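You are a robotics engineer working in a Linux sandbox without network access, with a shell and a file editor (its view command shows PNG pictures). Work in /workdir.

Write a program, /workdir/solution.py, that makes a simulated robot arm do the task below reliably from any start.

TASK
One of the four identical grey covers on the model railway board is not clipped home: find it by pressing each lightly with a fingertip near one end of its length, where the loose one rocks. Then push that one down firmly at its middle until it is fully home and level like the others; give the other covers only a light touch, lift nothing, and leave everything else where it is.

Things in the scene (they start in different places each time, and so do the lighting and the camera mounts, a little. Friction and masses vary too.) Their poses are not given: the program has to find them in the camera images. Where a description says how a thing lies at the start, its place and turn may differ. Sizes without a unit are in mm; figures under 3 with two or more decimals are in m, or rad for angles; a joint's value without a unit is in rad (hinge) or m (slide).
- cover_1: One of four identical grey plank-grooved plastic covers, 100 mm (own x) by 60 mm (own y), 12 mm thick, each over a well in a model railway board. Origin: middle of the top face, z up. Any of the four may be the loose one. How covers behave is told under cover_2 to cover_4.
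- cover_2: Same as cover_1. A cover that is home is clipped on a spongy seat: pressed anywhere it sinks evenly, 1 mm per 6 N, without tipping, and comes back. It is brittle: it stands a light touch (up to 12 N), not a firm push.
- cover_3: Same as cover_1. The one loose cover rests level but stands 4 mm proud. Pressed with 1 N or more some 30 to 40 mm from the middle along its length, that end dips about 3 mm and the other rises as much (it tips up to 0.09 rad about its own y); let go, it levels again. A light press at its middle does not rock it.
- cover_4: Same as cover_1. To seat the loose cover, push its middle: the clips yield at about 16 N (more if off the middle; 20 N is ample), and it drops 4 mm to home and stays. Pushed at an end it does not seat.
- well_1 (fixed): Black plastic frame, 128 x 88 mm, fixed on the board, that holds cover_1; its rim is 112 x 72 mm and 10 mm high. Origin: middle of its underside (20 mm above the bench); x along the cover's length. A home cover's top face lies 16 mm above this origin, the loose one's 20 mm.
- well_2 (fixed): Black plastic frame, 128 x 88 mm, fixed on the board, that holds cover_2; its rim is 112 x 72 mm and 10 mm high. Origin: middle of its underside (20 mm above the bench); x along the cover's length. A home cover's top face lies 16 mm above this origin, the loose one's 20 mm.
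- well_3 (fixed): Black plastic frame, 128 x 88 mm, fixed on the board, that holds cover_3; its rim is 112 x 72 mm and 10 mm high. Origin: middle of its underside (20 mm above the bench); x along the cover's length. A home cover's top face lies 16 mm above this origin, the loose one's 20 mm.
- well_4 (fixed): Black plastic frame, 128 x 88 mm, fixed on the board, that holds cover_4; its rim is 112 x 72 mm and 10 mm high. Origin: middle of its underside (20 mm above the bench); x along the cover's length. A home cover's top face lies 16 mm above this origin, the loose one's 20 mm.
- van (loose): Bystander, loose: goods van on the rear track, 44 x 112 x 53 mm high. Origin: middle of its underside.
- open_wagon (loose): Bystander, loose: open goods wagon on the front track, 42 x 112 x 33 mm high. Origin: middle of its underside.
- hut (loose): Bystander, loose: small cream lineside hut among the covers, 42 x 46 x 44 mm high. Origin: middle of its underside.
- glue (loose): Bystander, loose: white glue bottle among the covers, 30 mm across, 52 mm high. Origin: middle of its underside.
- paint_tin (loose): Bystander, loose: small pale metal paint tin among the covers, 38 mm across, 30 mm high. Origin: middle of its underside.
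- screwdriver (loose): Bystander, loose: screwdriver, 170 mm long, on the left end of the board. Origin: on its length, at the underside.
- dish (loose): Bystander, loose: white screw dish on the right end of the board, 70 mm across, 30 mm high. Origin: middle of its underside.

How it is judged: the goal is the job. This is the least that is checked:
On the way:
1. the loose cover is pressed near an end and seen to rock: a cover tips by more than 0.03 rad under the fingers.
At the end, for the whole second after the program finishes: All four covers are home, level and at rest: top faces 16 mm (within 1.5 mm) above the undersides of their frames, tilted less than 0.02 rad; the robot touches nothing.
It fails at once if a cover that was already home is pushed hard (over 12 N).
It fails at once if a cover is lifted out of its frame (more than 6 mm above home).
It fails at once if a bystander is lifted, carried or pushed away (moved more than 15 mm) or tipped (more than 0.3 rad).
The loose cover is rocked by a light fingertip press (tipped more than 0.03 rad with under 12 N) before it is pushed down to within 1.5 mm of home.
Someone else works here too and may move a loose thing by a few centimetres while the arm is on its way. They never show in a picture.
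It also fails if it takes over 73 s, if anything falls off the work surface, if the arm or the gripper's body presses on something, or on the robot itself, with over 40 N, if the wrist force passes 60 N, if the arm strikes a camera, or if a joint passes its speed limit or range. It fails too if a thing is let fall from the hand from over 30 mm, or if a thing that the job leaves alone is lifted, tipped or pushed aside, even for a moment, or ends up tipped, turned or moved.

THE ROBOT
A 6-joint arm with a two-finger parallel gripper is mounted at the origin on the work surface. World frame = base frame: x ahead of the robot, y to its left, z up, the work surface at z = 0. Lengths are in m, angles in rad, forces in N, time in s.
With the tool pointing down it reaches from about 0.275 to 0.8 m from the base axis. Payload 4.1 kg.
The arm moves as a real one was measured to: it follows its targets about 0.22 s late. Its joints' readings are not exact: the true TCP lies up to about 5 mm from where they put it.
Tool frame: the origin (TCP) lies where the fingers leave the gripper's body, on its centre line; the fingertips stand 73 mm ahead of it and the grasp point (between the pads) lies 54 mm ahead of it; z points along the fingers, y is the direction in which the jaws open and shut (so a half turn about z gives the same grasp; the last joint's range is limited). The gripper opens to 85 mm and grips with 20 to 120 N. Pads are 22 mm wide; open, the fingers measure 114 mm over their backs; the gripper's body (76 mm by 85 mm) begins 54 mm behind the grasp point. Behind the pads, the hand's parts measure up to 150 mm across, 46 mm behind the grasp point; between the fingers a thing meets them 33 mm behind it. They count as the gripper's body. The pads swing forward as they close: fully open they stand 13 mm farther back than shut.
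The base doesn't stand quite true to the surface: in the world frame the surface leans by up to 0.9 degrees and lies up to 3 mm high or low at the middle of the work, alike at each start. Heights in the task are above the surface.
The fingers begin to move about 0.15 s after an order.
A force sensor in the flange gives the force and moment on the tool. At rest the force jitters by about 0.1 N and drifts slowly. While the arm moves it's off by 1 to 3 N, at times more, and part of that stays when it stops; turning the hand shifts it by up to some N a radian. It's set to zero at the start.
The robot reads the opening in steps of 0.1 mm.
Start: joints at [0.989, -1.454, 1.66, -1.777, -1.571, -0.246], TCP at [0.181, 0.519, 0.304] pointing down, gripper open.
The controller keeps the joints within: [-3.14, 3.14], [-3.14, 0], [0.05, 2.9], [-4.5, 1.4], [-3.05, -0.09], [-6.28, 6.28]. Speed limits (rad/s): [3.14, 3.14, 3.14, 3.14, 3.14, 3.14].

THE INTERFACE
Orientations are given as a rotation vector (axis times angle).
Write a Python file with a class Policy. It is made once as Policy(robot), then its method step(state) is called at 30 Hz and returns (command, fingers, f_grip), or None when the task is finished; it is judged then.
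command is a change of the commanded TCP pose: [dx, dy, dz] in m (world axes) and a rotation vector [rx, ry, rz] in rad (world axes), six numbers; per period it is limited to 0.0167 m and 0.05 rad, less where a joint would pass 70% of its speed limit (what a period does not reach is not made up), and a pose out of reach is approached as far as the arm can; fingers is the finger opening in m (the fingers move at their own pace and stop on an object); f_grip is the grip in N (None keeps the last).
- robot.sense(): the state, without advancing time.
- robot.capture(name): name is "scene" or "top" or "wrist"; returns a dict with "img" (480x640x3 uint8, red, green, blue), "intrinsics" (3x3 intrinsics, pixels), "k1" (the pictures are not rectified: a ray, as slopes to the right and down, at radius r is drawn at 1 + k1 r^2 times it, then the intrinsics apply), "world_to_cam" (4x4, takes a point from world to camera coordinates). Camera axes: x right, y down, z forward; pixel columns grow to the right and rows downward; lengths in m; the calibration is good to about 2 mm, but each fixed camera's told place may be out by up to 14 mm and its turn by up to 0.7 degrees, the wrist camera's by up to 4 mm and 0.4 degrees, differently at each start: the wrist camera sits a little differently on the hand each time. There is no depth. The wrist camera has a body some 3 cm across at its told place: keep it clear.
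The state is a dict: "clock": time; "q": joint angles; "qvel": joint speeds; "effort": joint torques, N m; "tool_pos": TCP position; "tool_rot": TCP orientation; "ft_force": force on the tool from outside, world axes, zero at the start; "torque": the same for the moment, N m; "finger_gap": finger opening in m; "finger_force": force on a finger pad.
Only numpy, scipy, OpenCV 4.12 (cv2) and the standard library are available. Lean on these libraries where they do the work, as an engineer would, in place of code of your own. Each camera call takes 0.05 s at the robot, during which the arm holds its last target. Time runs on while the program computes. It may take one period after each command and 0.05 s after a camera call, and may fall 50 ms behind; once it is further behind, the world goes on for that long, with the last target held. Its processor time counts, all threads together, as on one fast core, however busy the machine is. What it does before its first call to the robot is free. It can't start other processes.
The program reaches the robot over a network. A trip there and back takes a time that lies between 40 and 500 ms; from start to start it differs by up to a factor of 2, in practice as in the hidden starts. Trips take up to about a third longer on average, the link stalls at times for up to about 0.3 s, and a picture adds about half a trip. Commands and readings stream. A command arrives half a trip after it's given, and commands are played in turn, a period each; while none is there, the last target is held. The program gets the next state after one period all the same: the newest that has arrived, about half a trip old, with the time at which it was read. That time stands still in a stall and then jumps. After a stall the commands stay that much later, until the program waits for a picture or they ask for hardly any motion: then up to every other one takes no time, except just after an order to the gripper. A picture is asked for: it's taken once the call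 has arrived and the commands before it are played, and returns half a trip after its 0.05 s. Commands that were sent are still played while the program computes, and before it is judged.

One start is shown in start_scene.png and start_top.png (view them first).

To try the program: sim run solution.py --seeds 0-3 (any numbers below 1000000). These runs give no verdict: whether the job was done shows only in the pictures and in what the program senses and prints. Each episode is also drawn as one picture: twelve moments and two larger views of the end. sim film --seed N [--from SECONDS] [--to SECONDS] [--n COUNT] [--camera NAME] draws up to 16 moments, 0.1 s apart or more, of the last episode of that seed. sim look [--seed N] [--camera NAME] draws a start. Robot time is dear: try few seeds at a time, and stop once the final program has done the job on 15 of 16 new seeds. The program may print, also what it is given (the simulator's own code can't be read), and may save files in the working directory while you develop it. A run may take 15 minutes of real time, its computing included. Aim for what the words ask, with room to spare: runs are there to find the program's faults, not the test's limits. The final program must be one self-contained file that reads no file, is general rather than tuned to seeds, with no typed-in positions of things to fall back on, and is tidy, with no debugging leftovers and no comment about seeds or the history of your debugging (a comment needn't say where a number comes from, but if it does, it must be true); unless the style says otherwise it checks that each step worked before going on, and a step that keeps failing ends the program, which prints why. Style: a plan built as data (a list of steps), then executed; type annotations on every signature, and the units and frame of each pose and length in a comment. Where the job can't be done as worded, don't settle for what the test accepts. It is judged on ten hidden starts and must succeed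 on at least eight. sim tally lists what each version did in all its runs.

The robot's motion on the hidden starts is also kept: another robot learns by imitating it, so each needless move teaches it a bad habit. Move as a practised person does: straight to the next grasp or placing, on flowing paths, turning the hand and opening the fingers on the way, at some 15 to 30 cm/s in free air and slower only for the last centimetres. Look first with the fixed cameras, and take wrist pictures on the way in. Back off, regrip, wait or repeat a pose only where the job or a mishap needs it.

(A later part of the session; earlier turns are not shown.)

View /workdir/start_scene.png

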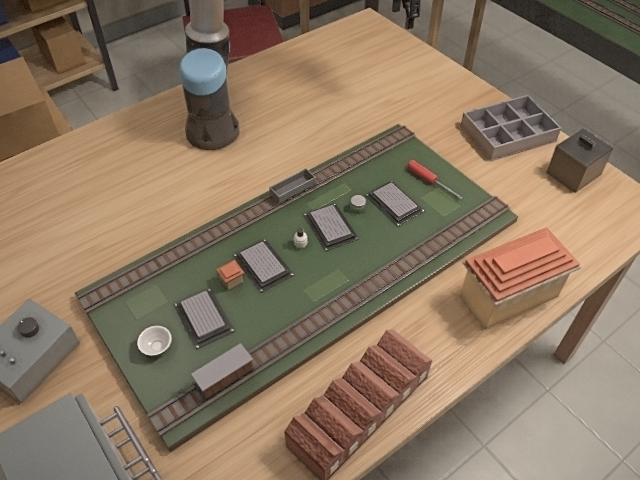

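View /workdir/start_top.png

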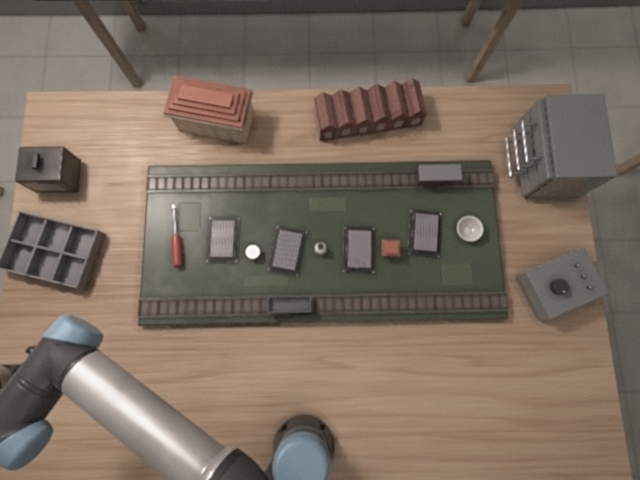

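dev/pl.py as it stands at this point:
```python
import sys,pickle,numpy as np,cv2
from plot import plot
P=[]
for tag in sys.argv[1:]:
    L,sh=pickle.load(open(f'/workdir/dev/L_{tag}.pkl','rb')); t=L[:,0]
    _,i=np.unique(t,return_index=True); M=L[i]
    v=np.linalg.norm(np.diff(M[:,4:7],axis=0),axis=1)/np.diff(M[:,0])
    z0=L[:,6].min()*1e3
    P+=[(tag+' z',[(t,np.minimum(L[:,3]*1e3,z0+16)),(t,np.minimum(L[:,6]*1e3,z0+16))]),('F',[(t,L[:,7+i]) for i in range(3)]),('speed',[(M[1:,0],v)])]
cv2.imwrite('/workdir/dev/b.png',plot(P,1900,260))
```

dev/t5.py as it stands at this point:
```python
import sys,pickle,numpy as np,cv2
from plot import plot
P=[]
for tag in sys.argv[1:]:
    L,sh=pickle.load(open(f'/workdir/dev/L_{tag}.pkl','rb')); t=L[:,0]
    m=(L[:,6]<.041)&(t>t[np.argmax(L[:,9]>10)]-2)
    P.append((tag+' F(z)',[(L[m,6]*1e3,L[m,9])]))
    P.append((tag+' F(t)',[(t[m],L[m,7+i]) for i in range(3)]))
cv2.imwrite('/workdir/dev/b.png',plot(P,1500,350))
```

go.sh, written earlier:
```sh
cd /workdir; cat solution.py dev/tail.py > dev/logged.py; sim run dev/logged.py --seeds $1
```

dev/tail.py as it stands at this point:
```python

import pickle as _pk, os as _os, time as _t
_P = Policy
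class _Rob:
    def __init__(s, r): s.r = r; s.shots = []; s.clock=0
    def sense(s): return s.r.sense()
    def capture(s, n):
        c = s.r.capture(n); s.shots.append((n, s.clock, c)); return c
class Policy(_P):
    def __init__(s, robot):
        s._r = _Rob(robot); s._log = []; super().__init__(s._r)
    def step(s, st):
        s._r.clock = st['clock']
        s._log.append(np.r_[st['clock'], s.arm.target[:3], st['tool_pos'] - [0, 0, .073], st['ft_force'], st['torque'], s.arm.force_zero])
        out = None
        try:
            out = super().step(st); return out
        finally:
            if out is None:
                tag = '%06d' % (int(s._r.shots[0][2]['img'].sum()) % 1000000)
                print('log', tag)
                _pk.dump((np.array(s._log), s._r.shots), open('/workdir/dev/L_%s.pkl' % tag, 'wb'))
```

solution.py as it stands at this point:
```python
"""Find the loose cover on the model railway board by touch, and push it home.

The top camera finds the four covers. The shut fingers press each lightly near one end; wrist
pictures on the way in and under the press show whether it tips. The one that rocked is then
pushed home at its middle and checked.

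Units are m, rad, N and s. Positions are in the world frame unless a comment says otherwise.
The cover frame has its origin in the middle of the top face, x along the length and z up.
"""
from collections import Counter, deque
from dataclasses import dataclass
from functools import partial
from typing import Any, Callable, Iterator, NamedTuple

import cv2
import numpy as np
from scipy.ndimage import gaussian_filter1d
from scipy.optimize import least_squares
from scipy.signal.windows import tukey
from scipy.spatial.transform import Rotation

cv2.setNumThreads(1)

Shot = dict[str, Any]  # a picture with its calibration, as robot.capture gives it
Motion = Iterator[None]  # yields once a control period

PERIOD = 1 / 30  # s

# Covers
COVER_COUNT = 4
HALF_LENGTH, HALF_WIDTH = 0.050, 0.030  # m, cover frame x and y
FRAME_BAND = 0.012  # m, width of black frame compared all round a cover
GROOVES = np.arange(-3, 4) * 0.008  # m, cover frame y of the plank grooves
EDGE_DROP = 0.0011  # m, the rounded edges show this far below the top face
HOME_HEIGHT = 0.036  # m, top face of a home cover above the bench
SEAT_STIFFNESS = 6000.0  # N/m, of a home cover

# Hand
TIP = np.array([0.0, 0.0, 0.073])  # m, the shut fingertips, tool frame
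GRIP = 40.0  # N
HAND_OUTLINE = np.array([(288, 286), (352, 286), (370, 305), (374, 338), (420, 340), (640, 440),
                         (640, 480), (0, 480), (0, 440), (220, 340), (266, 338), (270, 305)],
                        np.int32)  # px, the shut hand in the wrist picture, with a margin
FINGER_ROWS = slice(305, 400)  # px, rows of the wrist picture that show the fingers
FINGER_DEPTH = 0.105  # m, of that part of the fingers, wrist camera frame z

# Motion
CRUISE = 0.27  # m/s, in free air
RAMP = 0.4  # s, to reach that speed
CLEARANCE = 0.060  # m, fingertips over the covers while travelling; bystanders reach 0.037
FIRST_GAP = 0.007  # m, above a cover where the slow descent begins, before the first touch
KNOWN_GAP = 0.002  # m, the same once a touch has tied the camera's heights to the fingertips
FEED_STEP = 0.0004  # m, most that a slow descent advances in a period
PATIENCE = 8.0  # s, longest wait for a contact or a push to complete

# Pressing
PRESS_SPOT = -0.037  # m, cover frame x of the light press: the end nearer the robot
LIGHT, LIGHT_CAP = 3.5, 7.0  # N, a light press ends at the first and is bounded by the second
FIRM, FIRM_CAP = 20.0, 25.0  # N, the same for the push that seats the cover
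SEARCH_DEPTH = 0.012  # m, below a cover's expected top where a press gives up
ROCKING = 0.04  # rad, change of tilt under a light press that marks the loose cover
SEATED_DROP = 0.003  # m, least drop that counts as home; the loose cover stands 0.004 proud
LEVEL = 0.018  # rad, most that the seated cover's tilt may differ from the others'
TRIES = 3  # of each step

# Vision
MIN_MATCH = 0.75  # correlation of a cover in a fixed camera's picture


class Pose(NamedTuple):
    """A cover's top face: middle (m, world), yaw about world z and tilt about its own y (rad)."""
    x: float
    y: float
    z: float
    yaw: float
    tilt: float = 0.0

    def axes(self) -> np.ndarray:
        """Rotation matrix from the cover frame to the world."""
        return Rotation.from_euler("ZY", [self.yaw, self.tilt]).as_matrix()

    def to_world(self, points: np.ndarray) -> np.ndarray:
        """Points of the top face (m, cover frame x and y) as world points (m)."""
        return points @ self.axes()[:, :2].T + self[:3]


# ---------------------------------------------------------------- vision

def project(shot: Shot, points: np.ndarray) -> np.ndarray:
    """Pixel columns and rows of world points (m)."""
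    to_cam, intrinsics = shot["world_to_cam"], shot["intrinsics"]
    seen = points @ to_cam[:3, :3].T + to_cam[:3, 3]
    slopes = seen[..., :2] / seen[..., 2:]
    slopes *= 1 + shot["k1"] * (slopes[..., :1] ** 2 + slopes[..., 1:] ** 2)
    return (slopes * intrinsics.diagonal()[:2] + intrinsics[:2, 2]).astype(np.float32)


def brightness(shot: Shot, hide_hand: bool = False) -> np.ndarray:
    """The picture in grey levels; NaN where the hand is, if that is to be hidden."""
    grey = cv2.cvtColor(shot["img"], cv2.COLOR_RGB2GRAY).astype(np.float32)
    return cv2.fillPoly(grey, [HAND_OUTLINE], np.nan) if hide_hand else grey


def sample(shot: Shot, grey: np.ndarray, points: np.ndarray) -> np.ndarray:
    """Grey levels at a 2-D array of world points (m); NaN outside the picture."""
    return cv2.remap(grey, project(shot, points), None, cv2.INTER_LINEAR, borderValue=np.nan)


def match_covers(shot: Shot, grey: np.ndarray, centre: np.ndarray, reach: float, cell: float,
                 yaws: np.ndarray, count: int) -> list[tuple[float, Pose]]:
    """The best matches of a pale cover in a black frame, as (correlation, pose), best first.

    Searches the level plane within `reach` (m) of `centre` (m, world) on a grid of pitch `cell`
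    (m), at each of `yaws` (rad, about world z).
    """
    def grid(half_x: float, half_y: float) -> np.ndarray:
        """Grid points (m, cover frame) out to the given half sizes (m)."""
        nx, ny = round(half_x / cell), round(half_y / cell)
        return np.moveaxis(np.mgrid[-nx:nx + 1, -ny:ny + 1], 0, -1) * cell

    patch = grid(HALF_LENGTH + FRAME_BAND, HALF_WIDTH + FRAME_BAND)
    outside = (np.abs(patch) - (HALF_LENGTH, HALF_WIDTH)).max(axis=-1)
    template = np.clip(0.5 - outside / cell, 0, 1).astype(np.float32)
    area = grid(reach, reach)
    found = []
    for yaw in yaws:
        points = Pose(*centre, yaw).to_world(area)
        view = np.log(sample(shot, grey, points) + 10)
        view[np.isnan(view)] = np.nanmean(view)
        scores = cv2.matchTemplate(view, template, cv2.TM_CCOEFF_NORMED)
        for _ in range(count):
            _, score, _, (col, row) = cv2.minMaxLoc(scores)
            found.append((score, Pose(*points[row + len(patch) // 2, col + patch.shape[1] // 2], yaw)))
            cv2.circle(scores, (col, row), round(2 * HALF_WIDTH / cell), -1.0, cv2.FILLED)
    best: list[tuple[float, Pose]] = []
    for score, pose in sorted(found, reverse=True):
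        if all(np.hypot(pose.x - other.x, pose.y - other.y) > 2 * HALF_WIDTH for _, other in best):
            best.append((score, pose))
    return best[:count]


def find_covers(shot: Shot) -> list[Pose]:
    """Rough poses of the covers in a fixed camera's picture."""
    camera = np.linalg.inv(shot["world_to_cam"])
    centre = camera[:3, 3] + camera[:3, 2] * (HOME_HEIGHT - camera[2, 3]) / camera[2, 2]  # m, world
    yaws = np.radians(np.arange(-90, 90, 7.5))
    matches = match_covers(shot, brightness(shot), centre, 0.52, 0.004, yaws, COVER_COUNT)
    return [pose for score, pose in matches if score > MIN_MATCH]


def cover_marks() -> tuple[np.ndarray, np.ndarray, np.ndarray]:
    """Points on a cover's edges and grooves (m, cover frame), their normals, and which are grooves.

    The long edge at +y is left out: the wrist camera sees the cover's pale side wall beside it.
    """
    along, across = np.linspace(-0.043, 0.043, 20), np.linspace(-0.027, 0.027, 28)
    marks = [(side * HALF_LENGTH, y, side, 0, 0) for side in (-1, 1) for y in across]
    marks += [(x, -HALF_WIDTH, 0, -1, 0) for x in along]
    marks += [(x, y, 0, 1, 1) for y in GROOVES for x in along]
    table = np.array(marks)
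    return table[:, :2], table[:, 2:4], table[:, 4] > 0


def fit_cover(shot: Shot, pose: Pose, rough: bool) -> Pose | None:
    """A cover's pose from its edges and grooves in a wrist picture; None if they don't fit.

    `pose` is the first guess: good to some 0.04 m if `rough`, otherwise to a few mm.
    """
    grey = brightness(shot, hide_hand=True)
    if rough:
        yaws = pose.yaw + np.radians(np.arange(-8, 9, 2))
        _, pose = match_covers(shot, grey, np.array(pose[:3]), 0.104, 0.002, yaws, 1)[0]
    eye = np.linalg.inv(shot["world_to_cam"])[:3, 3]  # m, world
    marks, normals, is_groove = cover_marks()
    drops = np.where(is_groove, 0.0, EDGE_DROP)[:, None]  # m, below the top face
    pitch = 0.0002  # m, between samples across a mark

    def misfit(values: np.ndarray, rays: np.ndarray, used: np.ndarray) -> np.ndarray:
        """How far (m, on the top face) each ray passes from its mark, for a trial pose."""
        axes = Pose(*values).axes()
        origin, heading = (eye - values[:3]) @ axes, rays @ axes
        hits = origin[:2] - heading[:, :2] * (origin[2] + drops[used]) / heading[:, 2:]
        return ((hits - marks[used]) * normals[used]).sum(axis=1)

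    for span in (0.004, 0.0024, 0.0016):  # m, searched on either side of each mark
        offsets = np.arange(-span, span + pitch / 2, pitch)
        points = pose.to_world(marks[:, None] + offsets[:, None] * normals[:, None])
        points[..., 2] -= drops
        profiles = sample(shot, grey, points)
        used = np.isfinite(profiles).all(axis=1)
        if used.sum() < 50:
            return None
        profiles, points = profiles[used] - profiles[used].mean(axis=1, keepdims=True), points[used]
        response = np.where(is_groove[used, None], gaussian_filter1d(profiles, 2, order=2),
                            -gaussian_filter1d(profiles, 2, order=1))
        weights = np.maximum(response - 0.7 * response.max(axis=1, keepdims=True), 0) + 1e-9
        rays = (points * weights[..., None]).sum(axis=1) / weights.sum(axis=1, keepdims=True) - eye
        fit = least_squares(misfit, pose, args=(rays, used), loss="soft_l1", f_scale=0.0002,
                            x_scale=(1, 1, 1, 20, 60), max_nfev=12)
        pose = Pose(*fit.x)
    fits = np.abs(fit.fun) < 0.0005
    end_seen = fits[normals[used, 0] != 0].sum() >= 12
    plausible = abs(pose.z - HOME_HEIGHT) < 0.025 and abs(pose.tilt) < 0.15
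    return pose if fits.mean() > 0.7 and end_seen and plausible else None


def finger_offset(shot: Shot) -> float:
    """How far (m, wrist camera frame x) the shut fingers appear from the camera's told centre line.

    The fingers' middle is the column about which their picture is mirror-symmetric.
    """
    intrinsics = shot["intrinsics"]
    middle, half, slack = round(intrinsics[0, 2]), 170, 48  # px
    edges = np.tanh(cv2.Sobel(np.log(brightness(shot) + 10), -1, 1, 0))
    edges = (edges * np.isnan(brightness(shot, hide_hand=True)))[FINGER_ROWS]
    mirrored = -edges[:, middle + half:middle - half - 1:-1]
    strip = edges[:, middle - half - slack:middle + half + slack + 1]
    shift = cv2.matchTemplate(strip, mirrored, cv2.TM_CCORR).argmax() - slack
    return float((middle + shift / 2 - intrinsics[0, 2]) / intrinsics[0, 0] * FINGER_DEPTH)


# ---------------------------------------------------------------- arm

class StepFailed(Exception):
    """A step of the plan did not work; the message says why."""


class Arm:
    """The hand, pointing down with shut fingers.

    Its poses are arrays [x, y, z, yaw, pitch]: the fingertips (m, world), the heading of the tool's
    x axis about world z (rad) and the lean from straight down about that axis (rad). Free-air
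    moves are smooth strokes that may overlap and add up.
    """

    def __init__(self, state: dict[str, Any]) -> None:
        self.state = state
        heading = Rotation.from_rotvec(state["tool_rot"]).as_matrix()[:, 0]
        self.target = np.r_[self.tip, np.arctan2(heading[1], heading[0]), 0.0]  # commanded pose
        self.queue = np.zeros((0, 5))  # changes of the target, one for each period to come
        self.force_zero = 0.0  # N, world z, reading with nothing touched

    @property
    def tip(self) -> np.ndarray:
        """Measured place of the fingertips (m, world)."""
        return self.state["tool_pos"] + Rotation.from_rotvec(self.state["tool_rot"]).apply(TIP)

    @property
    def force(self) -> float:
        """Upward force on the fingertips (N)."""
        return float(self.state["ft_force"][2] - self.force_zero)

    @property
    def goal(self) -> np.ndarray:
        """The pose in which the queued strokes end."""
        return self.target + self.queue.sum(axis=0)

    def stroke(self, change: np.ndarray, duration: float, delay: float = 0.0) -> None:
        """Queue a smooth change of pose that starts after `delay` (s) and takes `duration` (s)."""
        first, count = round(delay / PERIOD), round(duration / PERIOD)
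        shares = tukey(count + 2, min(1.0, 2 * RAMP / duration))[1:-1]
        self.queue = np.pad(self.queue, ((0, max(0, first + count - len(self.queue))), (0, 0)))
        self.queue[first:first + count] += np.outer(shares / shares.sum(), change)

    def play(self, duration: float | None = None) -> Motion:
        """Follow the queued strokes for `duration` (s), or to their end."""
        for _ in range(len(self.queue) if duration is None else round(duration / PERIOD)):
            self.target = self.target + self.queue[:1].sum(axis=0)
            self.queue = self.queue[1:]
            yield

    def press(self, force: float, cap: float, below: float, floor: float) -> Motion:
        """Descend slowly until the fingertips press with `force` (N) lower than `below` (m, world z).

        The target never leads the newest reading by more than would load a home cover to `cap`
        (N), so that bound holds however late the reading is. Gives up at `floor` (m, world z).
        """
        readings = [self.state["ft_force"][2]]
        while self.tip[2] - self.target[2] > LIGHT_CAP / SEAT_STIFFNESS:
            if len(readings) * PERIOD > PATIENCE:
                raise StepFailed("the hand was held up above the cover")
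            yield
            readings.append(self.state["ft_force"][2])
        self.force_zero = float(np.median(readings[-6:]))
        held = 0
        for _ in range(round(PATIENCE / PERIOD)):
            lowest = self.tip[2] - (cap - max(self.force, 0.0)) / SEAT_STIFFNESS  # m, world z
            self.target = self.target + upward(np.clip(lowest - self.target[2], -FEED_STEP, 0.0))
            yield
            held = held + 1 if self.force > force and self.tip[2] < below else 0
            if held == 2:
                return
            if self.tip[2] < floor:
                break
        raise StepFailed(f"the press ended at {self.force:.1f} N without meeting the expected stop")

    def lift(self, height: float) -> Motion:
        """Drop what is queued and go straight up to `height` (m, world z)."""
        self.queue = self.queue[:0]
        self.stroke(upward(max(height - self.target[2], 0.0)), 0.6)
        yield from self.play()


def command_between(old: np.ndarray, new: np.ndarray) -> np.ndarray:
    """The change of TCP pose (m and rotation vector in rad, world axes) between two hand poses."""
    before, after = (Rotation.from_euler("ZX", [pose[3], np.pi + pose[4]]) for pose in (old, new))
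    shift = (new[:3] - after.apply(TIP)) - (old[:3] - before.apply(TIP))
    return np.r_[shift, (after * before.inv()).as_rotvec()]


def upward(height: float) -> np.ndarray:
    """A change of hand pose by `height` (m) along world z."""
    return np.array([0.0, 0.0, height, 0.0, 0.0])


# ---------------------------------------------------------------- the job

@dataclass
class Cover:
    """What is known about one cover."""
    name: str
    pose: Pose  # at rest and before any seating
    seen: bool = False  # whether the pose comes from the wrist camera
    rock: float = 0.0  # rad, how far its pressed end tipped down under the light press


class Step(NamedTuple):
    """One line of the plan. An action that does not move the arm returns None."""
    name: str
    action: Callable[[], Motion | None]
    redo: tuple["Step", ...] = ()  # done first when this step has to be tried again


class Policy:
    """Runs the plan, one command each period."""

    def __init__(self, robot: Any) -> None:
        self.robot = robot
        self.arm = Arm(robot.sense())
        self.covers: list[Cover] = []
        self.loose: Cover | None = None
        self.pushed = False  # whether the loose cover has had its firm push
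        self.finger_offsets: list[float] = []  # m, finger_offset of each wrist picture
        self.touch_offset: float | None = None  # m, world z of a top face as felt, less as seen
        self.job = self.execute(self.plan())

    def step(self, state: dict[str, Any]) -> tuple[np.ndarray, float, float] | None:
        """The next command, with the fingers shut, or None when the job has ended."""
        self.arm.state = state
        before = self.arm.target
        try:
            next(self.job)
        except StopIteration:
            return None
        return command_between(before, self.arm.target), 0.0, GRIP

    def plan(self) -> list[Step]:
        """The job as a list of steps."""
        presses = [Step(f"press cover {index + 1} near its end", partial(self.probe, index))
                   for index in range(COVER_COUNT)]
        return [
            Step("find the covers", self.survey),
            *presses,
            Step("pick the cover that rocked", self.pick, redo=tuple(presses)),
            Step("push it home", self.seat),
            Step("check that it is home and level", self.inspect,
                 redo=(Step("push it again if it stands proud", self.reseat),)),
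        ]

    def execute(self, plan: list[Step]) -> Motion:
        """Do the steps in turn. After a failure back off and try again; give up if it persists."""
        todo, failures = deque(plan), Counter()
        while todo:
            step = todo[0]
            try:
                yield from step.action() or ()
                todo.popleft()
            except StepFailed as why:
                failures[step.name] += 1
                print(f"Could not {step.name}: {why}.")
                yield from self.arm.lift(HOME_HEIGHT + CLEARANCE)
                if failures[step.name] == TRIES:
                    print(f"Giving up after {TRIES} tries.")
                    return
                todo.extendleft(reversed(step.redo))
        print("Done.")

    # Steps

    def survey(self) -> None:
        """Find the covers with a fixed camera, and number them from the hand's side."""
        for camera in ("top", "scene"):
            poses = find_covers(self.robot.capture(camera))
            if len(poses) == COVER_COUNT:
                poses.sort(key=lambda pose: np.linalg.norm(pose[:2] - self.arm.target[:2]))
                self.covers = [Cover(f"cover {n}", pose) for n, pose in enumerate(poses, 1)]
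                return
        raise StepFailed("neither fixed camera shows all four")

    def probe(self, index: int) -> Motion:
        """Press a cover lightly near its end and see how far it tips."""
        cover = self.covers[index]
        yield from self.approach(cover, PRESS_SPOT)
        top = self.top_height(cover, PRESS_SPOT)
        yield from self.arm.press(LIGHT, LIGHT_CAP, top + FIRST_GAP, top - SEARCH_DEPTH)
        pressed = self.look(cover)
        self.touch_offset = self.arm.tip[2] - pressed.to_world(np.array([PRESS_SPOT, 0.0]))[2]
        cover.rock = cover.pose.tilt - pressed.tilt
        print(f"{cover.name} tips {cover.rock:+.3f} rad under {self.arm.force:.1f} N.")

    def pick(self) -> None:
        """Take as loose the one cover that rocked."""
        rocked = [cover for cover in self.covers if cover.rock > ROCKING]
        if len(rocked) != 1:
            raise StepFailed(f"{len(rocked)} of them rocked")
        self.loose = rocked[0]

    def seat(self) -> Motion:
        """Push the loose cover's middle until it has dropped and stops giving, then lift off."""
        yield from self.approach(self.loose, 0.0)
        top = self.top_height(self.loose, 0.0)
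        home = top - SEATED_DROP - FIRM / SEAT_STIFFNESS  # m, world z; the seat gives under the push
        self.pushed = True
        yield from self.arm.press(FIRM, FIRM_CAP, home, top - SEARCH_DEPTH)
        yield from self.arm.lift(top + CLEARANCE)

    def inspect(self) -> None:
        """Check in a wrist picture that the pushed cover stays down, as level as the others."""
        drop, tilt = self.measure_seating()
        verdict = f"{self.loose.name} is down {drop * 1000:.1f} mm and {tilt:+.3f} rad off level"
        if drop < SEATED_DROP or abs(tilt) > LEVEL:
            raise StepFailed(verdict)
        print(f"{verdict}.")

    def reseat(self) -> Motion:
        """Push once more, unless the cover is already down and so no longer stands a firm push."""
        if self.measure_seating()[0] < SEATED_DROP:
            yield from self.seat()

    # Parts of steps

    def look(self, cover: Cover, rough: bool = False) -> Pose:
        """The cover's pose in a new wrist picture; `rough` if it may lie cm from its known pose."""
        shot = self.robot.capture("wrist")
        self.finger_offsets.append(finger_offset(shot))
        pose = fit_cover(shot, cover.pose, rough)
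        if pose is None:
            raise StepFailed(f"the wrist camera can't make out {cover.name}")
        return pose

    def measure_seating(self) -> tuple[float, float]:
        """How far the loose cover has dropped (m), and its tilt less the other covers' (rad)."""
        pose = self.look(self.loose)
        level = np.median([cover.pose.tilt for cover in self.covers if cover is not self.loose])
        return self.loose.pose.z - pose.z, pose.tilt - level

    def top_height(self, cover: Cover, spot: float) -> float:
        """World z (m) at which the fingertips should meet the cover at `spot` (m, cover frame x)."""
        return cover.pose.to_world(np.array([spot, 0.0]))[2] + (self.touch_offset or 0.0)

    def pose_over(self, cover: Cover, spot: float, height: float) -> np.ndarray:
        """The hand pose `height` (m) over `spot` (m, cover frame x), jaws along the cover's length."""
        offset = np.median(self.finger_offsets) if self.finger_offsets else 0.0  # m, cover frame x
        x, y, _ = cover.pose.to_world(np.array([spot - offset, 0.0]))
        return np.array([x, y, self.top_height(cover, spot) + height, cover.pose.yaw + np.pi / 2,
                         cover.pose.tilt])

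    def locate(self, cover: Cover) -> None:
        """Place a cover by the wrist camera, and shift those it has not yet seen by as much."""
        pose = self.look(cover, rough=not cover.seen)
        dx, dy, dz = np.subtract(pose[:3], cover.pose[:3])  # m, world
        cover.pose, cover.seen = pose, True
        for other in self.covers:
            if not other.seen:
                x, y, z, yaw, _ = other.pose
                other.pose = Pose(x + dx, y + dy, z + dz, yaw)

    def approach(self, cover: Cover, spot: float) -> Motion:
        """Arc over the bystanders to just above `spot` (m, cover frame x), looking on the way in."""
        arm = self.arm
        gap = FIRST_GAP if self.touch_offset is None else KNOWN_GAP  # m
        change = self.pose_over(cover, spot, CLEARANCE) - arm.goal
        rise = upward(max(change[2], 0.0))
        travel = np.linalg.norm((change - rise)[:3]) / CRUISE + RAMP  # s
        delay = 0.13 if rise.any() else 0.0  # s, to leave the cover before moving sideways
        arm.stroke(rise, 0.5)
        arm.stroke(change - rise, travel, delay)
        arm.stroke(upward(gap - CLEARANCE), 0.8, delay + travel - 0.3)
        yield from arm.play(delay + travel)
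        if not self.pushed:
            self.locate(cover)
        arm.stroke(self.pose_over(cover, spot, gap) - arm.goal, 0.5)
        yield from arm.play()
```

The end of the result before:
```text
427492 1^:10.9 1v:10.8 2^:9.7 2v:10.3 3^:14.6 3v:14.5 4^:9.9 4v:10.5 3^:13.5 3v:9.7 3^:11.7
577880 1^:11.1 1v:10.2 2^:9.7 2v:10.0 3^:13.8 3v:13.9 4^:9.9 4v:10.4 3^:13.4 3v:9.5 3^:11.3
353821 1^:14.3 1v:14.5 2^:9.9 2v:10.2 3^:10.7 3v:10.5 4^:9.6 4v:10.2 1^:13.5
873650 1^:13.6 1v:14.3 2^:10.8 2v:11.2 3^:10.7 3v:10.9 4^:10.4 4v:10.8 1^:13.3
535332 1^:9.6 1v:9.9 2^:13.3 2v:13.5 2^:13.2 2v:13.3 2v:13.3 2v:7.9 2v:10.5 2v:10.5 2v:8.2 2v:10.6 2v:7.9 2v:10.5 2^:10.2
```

```bash
cd /workdir; python3 - <<'E'
s=open('solution.py').read()
def rep(a,b):
    global s
    assert a in s,a
    s=s.replace(a,b)
a=s.index("# Motion\n"); b=s.index("# Vision\n")
s=s[:a]+'''# Motion
CRUISE = 0.27  # m/s, in free air
RAMP = 0.4  # s, to reach that speed
CLEARANCE = 0.060  # m, fingertips over the covers while travelling; bystanders reach 0.037
FIRST_GAP = 0.006  # m, above a cover where the slow descent begins, before the first touch
KNOWN_GAP = 0.0015  # m, the same once a touch has tied the camera's heights to the fingertips
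LAG = 0.25  # s, by which the arm follows its target
PATIENCE = 8.0  # s, longest wait for a press to complete
TRIES = 3  # of each step

# The light press
PRESS_SPOT = -0.037  # m, cover frame x: near the end that is closer to the robot
ROCK_LEVER = 0.034  # m, dip of the fingertips there for each rad that the cover tips
LIGHT, LIGHT_CAP = 3.0, 7.5  # N, the press ends at the first and is bounded by the second
SEARCH_DEPTH = 0.010  # m, below a cover's expected top where a press gives up
ROCKING = 0.04  # rad, change of tilt under the press that marks the loose cover

# The firm push. The clips slide at 16 N until the cover meets a hard stop; on release its seat
# springs back and leaves it about 0.0029 m lower than before.
FIRM, FIRM_CAP = 19.0, 35.0  # N, the push ends at the first and is abandoned at the second
STOP_DEPTH = 0.0058  # m, travel of the fingertips from first contact to the hard stop
STOP_SLACK = 0.001  # m, by which the stop may come earlier than expected
PUSH_SPEED, STOP_SPEED = 0.010, 0.002  # m/s, through the clips and onto the stop
FINGER_FLEX = 0.010  # rad, pitch that the fingertips lose under the push
SEATED_DROP = 0.0022  # m, least drop in the wrist picture that counts as seated
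LEVEL = 0.018  # rad, most that the seated cover's tilt may differ from the others'

'''+s[b:]
a=s.index("    def press(self"); b=s.index("    def lift(")
s=s[:a]+'''    def tare(self) -> Motion:
        """Let the arm all but catch up with its target, and zero the force reading meanwhile."""
        readings = [self.state["ft_force"][2]]
        while self.tip[2] - self.target[2] > LIGHT_CAP / SEAT_STIFFNESS:
            if len(readings) * PERIOD > PATIENCE:
                raise StepFailed("the hand was held up above the cover")
            yield
            readings.append(self.state["ft_force"][2])
        self.force_zero = float(np.median(readings[-6:]))

    def press_lightly(self, top: float) -> Motion:
        """Descend until the fingertips press lightly on a face expected at `top` (m, world z).

        The target never leads the newest reading by more than would load a home cover to
        LIGHT_CAP, so that bound holds however late the reading is.
        """
        yield from self.tare()
        held = 0
        for _ in range(round(PATIENCE / PERIOD)):
            lowest = self.tip[2] - (LIGHT_CAP - max(self.force, 0.0)) / SEAT_STIFFNESS  # m, world z
            self.target = self.target + upward(min(lowest - self.target[2], 0.0))
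            yield
            held = held + 1 if self.force > LIGHT else 0
            if held == 2:
                return
            if self.tip[2] < top - SEARCH_DEPTH:
                break
        raise StepFailed("the fingertips met nothing")

    def push_to_stop(self, top: float) -> Motion:
        """Push a cover whose face is at `top` (m, world z) through its clips onto its hard stop."""
        yield from self.tare()
        stop, clock = top - STOP_DEPTH, None  # m, world z; s
        for _ in range(round(PATIENCE / PERIOD)):
            if self.state["clock"] != clock:  # no advance while the readings are stalled
                clock = self.state["clock"]
                speed = PUSH_SPEED if self.target[2] > stop else STOP_SPEED
                self.target = self.target + upward(-speed * PERIOD)
            yield
            if self.force > FIRM and self.tip[2] < stop + STOP_SLACK:
                return
            if self.force > FIRM_CAP or self.tip[2] < top - SEARCH_DEPTH:
                break
        raise StepFailed(f"the push ended {(top - self.tip[2]) * 1000:.1f} mm down at {self.force:.0f} N")

'''+s[b:]
rep('''0.0)), 0.6)
        yield from self.play()''','''0.0)), 0.5)
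        yield from self.play(0.5 + LAG)''')
rep('''        self.touch_offset: float | None = None  # m, world z of a top face as felt, less as seen''','''        self.touch_offsets: list[float] = []  # m, world z of each top face as felt, less as seen''')
a=s.index("        yield from self.approach(cover, PRESS_SPOT)"); b=s.index("    def pick(")
s=s[:a]+'''        yield from self.approach(cover, PRESS_SPOT)
        yield from self.arm.press_lightly(self.top_height(cover, PRESS_SPOT))
        cover.rock = cover.pose.tilt - self.look(cover).tilt
        dip = self.arm.force / SEAT_STIFFNESS + (cover.rock > ROCKING) * cover.rock * ROCK_LEVER  # m
        self.touch_offsets.append(self.arm.tip[2] + dip - cover.pose.height_at(PRESS_SPOT))
        print(f"{cover.name} tips {cover.rock:+.3f} rad under a light press.")

'''+s[b:]
a=s.index("    def seat("); b=s.index("    def inspect(")
s=s[:a]+'''    def seat(self) -> Motion:
        """Push the loose cover's middle as far as it goes, fingertips flat on it, then lift off."""
        yield from self.approach(self.loose, 0.0, pitch=self.loose.pose.tilt + FINGER_FLEX)
        top = self.top_height(self.loose, 0.0)
        self.pushed = True
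        yield from self.arm.push_to_stop(top)
        yield from self.arm.lift(top + CLEARANCE)

'''+s[b:]
rep('''        return points @ self.axes()[:, :2].T + self[:3]
''','''        return points @ self.axes()[:, :2].T + self[:3]

    def height_at(self, spot: float) -> float:
        """World z (m) of the top face at `spot` (m, cover frame x)."""
        return self.z - spot * np.sin(self.tilt)
''')
a=s.index("        return cover.pose.to_world(np.array([spot, 0.0]))[2]"); b=s.index("    def locate(")
s=s[:a]+'''        return cover.pose.height_at(spot) + np.median(self.touch_offsets or [0.0])

    def pose_over(self, cover: Cover, spot: float, height: float, pitch: float) -> np.ndarray:
        """The hand pose `height` (m) over `spot` (m, cover frame x) at `pitch` (rad).

        The jaws lie along the cover's length, which keeps the hand narrow towards the bystanders.
        """
        offset = np.median(self.finger_offsets or [0.0])  # m, cover frame x
        x, y, _ = cover.pose.to_world(np.array([spot - offset, 0.0]))
        z = self.top_height(cover, spot) + height
        return np.array([x, y, z, cover.pose.yaw + np.pi / 2, pitch])

'''+s[b:]
rep("def approach(self, cover: Cover, spot: float) -> Motion:","def approach(self, cover: Cover, spot: float, pitch: float = 0.0) -> Motion:")
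rep('''        """Arc over the bystanders to just above `spot` (m, cover frame x), looking on the way in."""''','''        """Arc over the bystanders to just above `spot` (m, cover frame x), at `pitch` (rad).

        A wrist picture taken as the hand starts down corrects the rest of the move.
        """''')
rep("FIRST_GAP if self.touch_offset is None else KNOWN_GAP","KNOWN_GAP if self.touch_offsets else FIRST_GAP")
rep("spot, CLEARANCE) - arm.goal","spot, CLEARANCE, pitch) - arm.goal")
rep("spot, gap) - arm.goal","spot, gap, pitch) - arm.goal")
open('solution.py','w').write(s)
t=open('dev/tail.py').read()
t=t.replace("print('log', tag)","print('log', tag); print('off', np.round(np.array(s.touch_offsets)*1e3,1), 'fing', np.round(np.array(s.finger_offsets)*1e3,1))")
open('dev/tail.py','w').write(t)
E
bash dev/go.sh 5-8 | tee dev/out.txt; python3 dev/pl.py $(awk '/^    log/{print $2}' dev/out.txt | head -2); cp dev/b.png dev/a.png; python3 dev/t5.py $(awk '/^    log/{print $2}' dev/out.txt)
```

View /workdir/dev/a.png

View /workdir/dev/b.png

```text
seed 5: ran (19.69 s, 0.08 s of it while the program computed)
  peaks (forces smoothed over 0.04 s; joint_speed as a share of its limit): {'wrist_N': 29.37, 'joint_speed': 0.26}
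  printed:
    cover 1 tips -0.003 rad under a light press.
    cover 2 tips -0.005 rad under a light press.
    cover 3 tips -0.006 rad under a light press.
    cover 4 tips +0.079 rad under a light press.
    cover 4 is down 3.0 mm and -0.006 rad off level.
    Done.
    log 435534
    off [2.6 2.7 2.3 2.6] fing [0.7 0.8 0.8 0.8 0.7 0.7 0.8 0.8 0.8 0.8]
seed 6: ran (22.79 s, 0.07 s of it while the program computed)
  peaks (forces smoothed over 0.04 s; joint_speed as a share of its limit): {'wrist_N': 25.18, 'joint_speed': 0.24}
  printed:
    cover 1 tips -0.003 rad under a light press.
    cover 2 tips +0.082 rad under a light press.
    cover 3 tips +0.001 rad under a light press.
    cover 4 tips +0.000 rad under a light press.
    cover 2 is down 2.6 mm and -0.000 rad off level.
    Done.
    log 241880
    off [-1.4 -2.  -2.2 -2.1] fing [1.1 1.2 1.2 1.2 1.2 1.2 1.2 1.2 1.2 1.2]
seed 7: ran (23.71 s, 0.08 s of it while the program computed)
  peaks (forces smoothed over 0.04 s; joint_speed as a share of its limit): {'wrist_N': 25.09, 'joint_speed': 0.29}
  printed:
    cover 1 tips +0.090 rad under a light press.
    cover 2 tips -0.001 rad under a light press.
    cover 3 tips -0.003 rad under a light press.
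    cover 4 tips -0.002 rad under a light press.
    cover 1 is down 2.6 mm and -0.011 rad off level.
    Done.
    log 354018
    off [ 0.2 -0.4  0.  -0.4] fing [-1.2 -1.2 -1.2 -1.2 -1.2 -1.2 -1.2 -1.2 -1.2 -1.2]
seed 8: ran (22.57 s, 0.07 s of it while the program computed)
  peaks (forces smoothed over 0.04 s; joint_speed as a share of its limit): {'wrist_N': 25.15, 'joint_speed': 0.26}
  printed:
    cover 1 tips +0.089 rad under a light press.
    cover 2 tips -0.000 rad under a light press.
    cover 3 tips -0.006 rad under a light press.
    cover 4 tips -0.003 rad under a light press.
    cover 1 is down 2.4 mm and -0.010 rad off level.
    Done.
    log 233692
    off [0.4 0.  0.2 0.5] fing [-1.7 -1.7 -1.8 -1.7 -1.4 -1.9 -1.7 -1.7 -1.7 -2.1]
seed 5 drawn, picture: /workdir/pics/film_25_5.png
seed 6 drawn, picture: /workdir/pics/film_25_6.png
seed 7 drawn, picture: /workdir/pics/film_25_7.png
seed 8 drawn, picture: /workdir/pics/film_25_8.png
4 run
```

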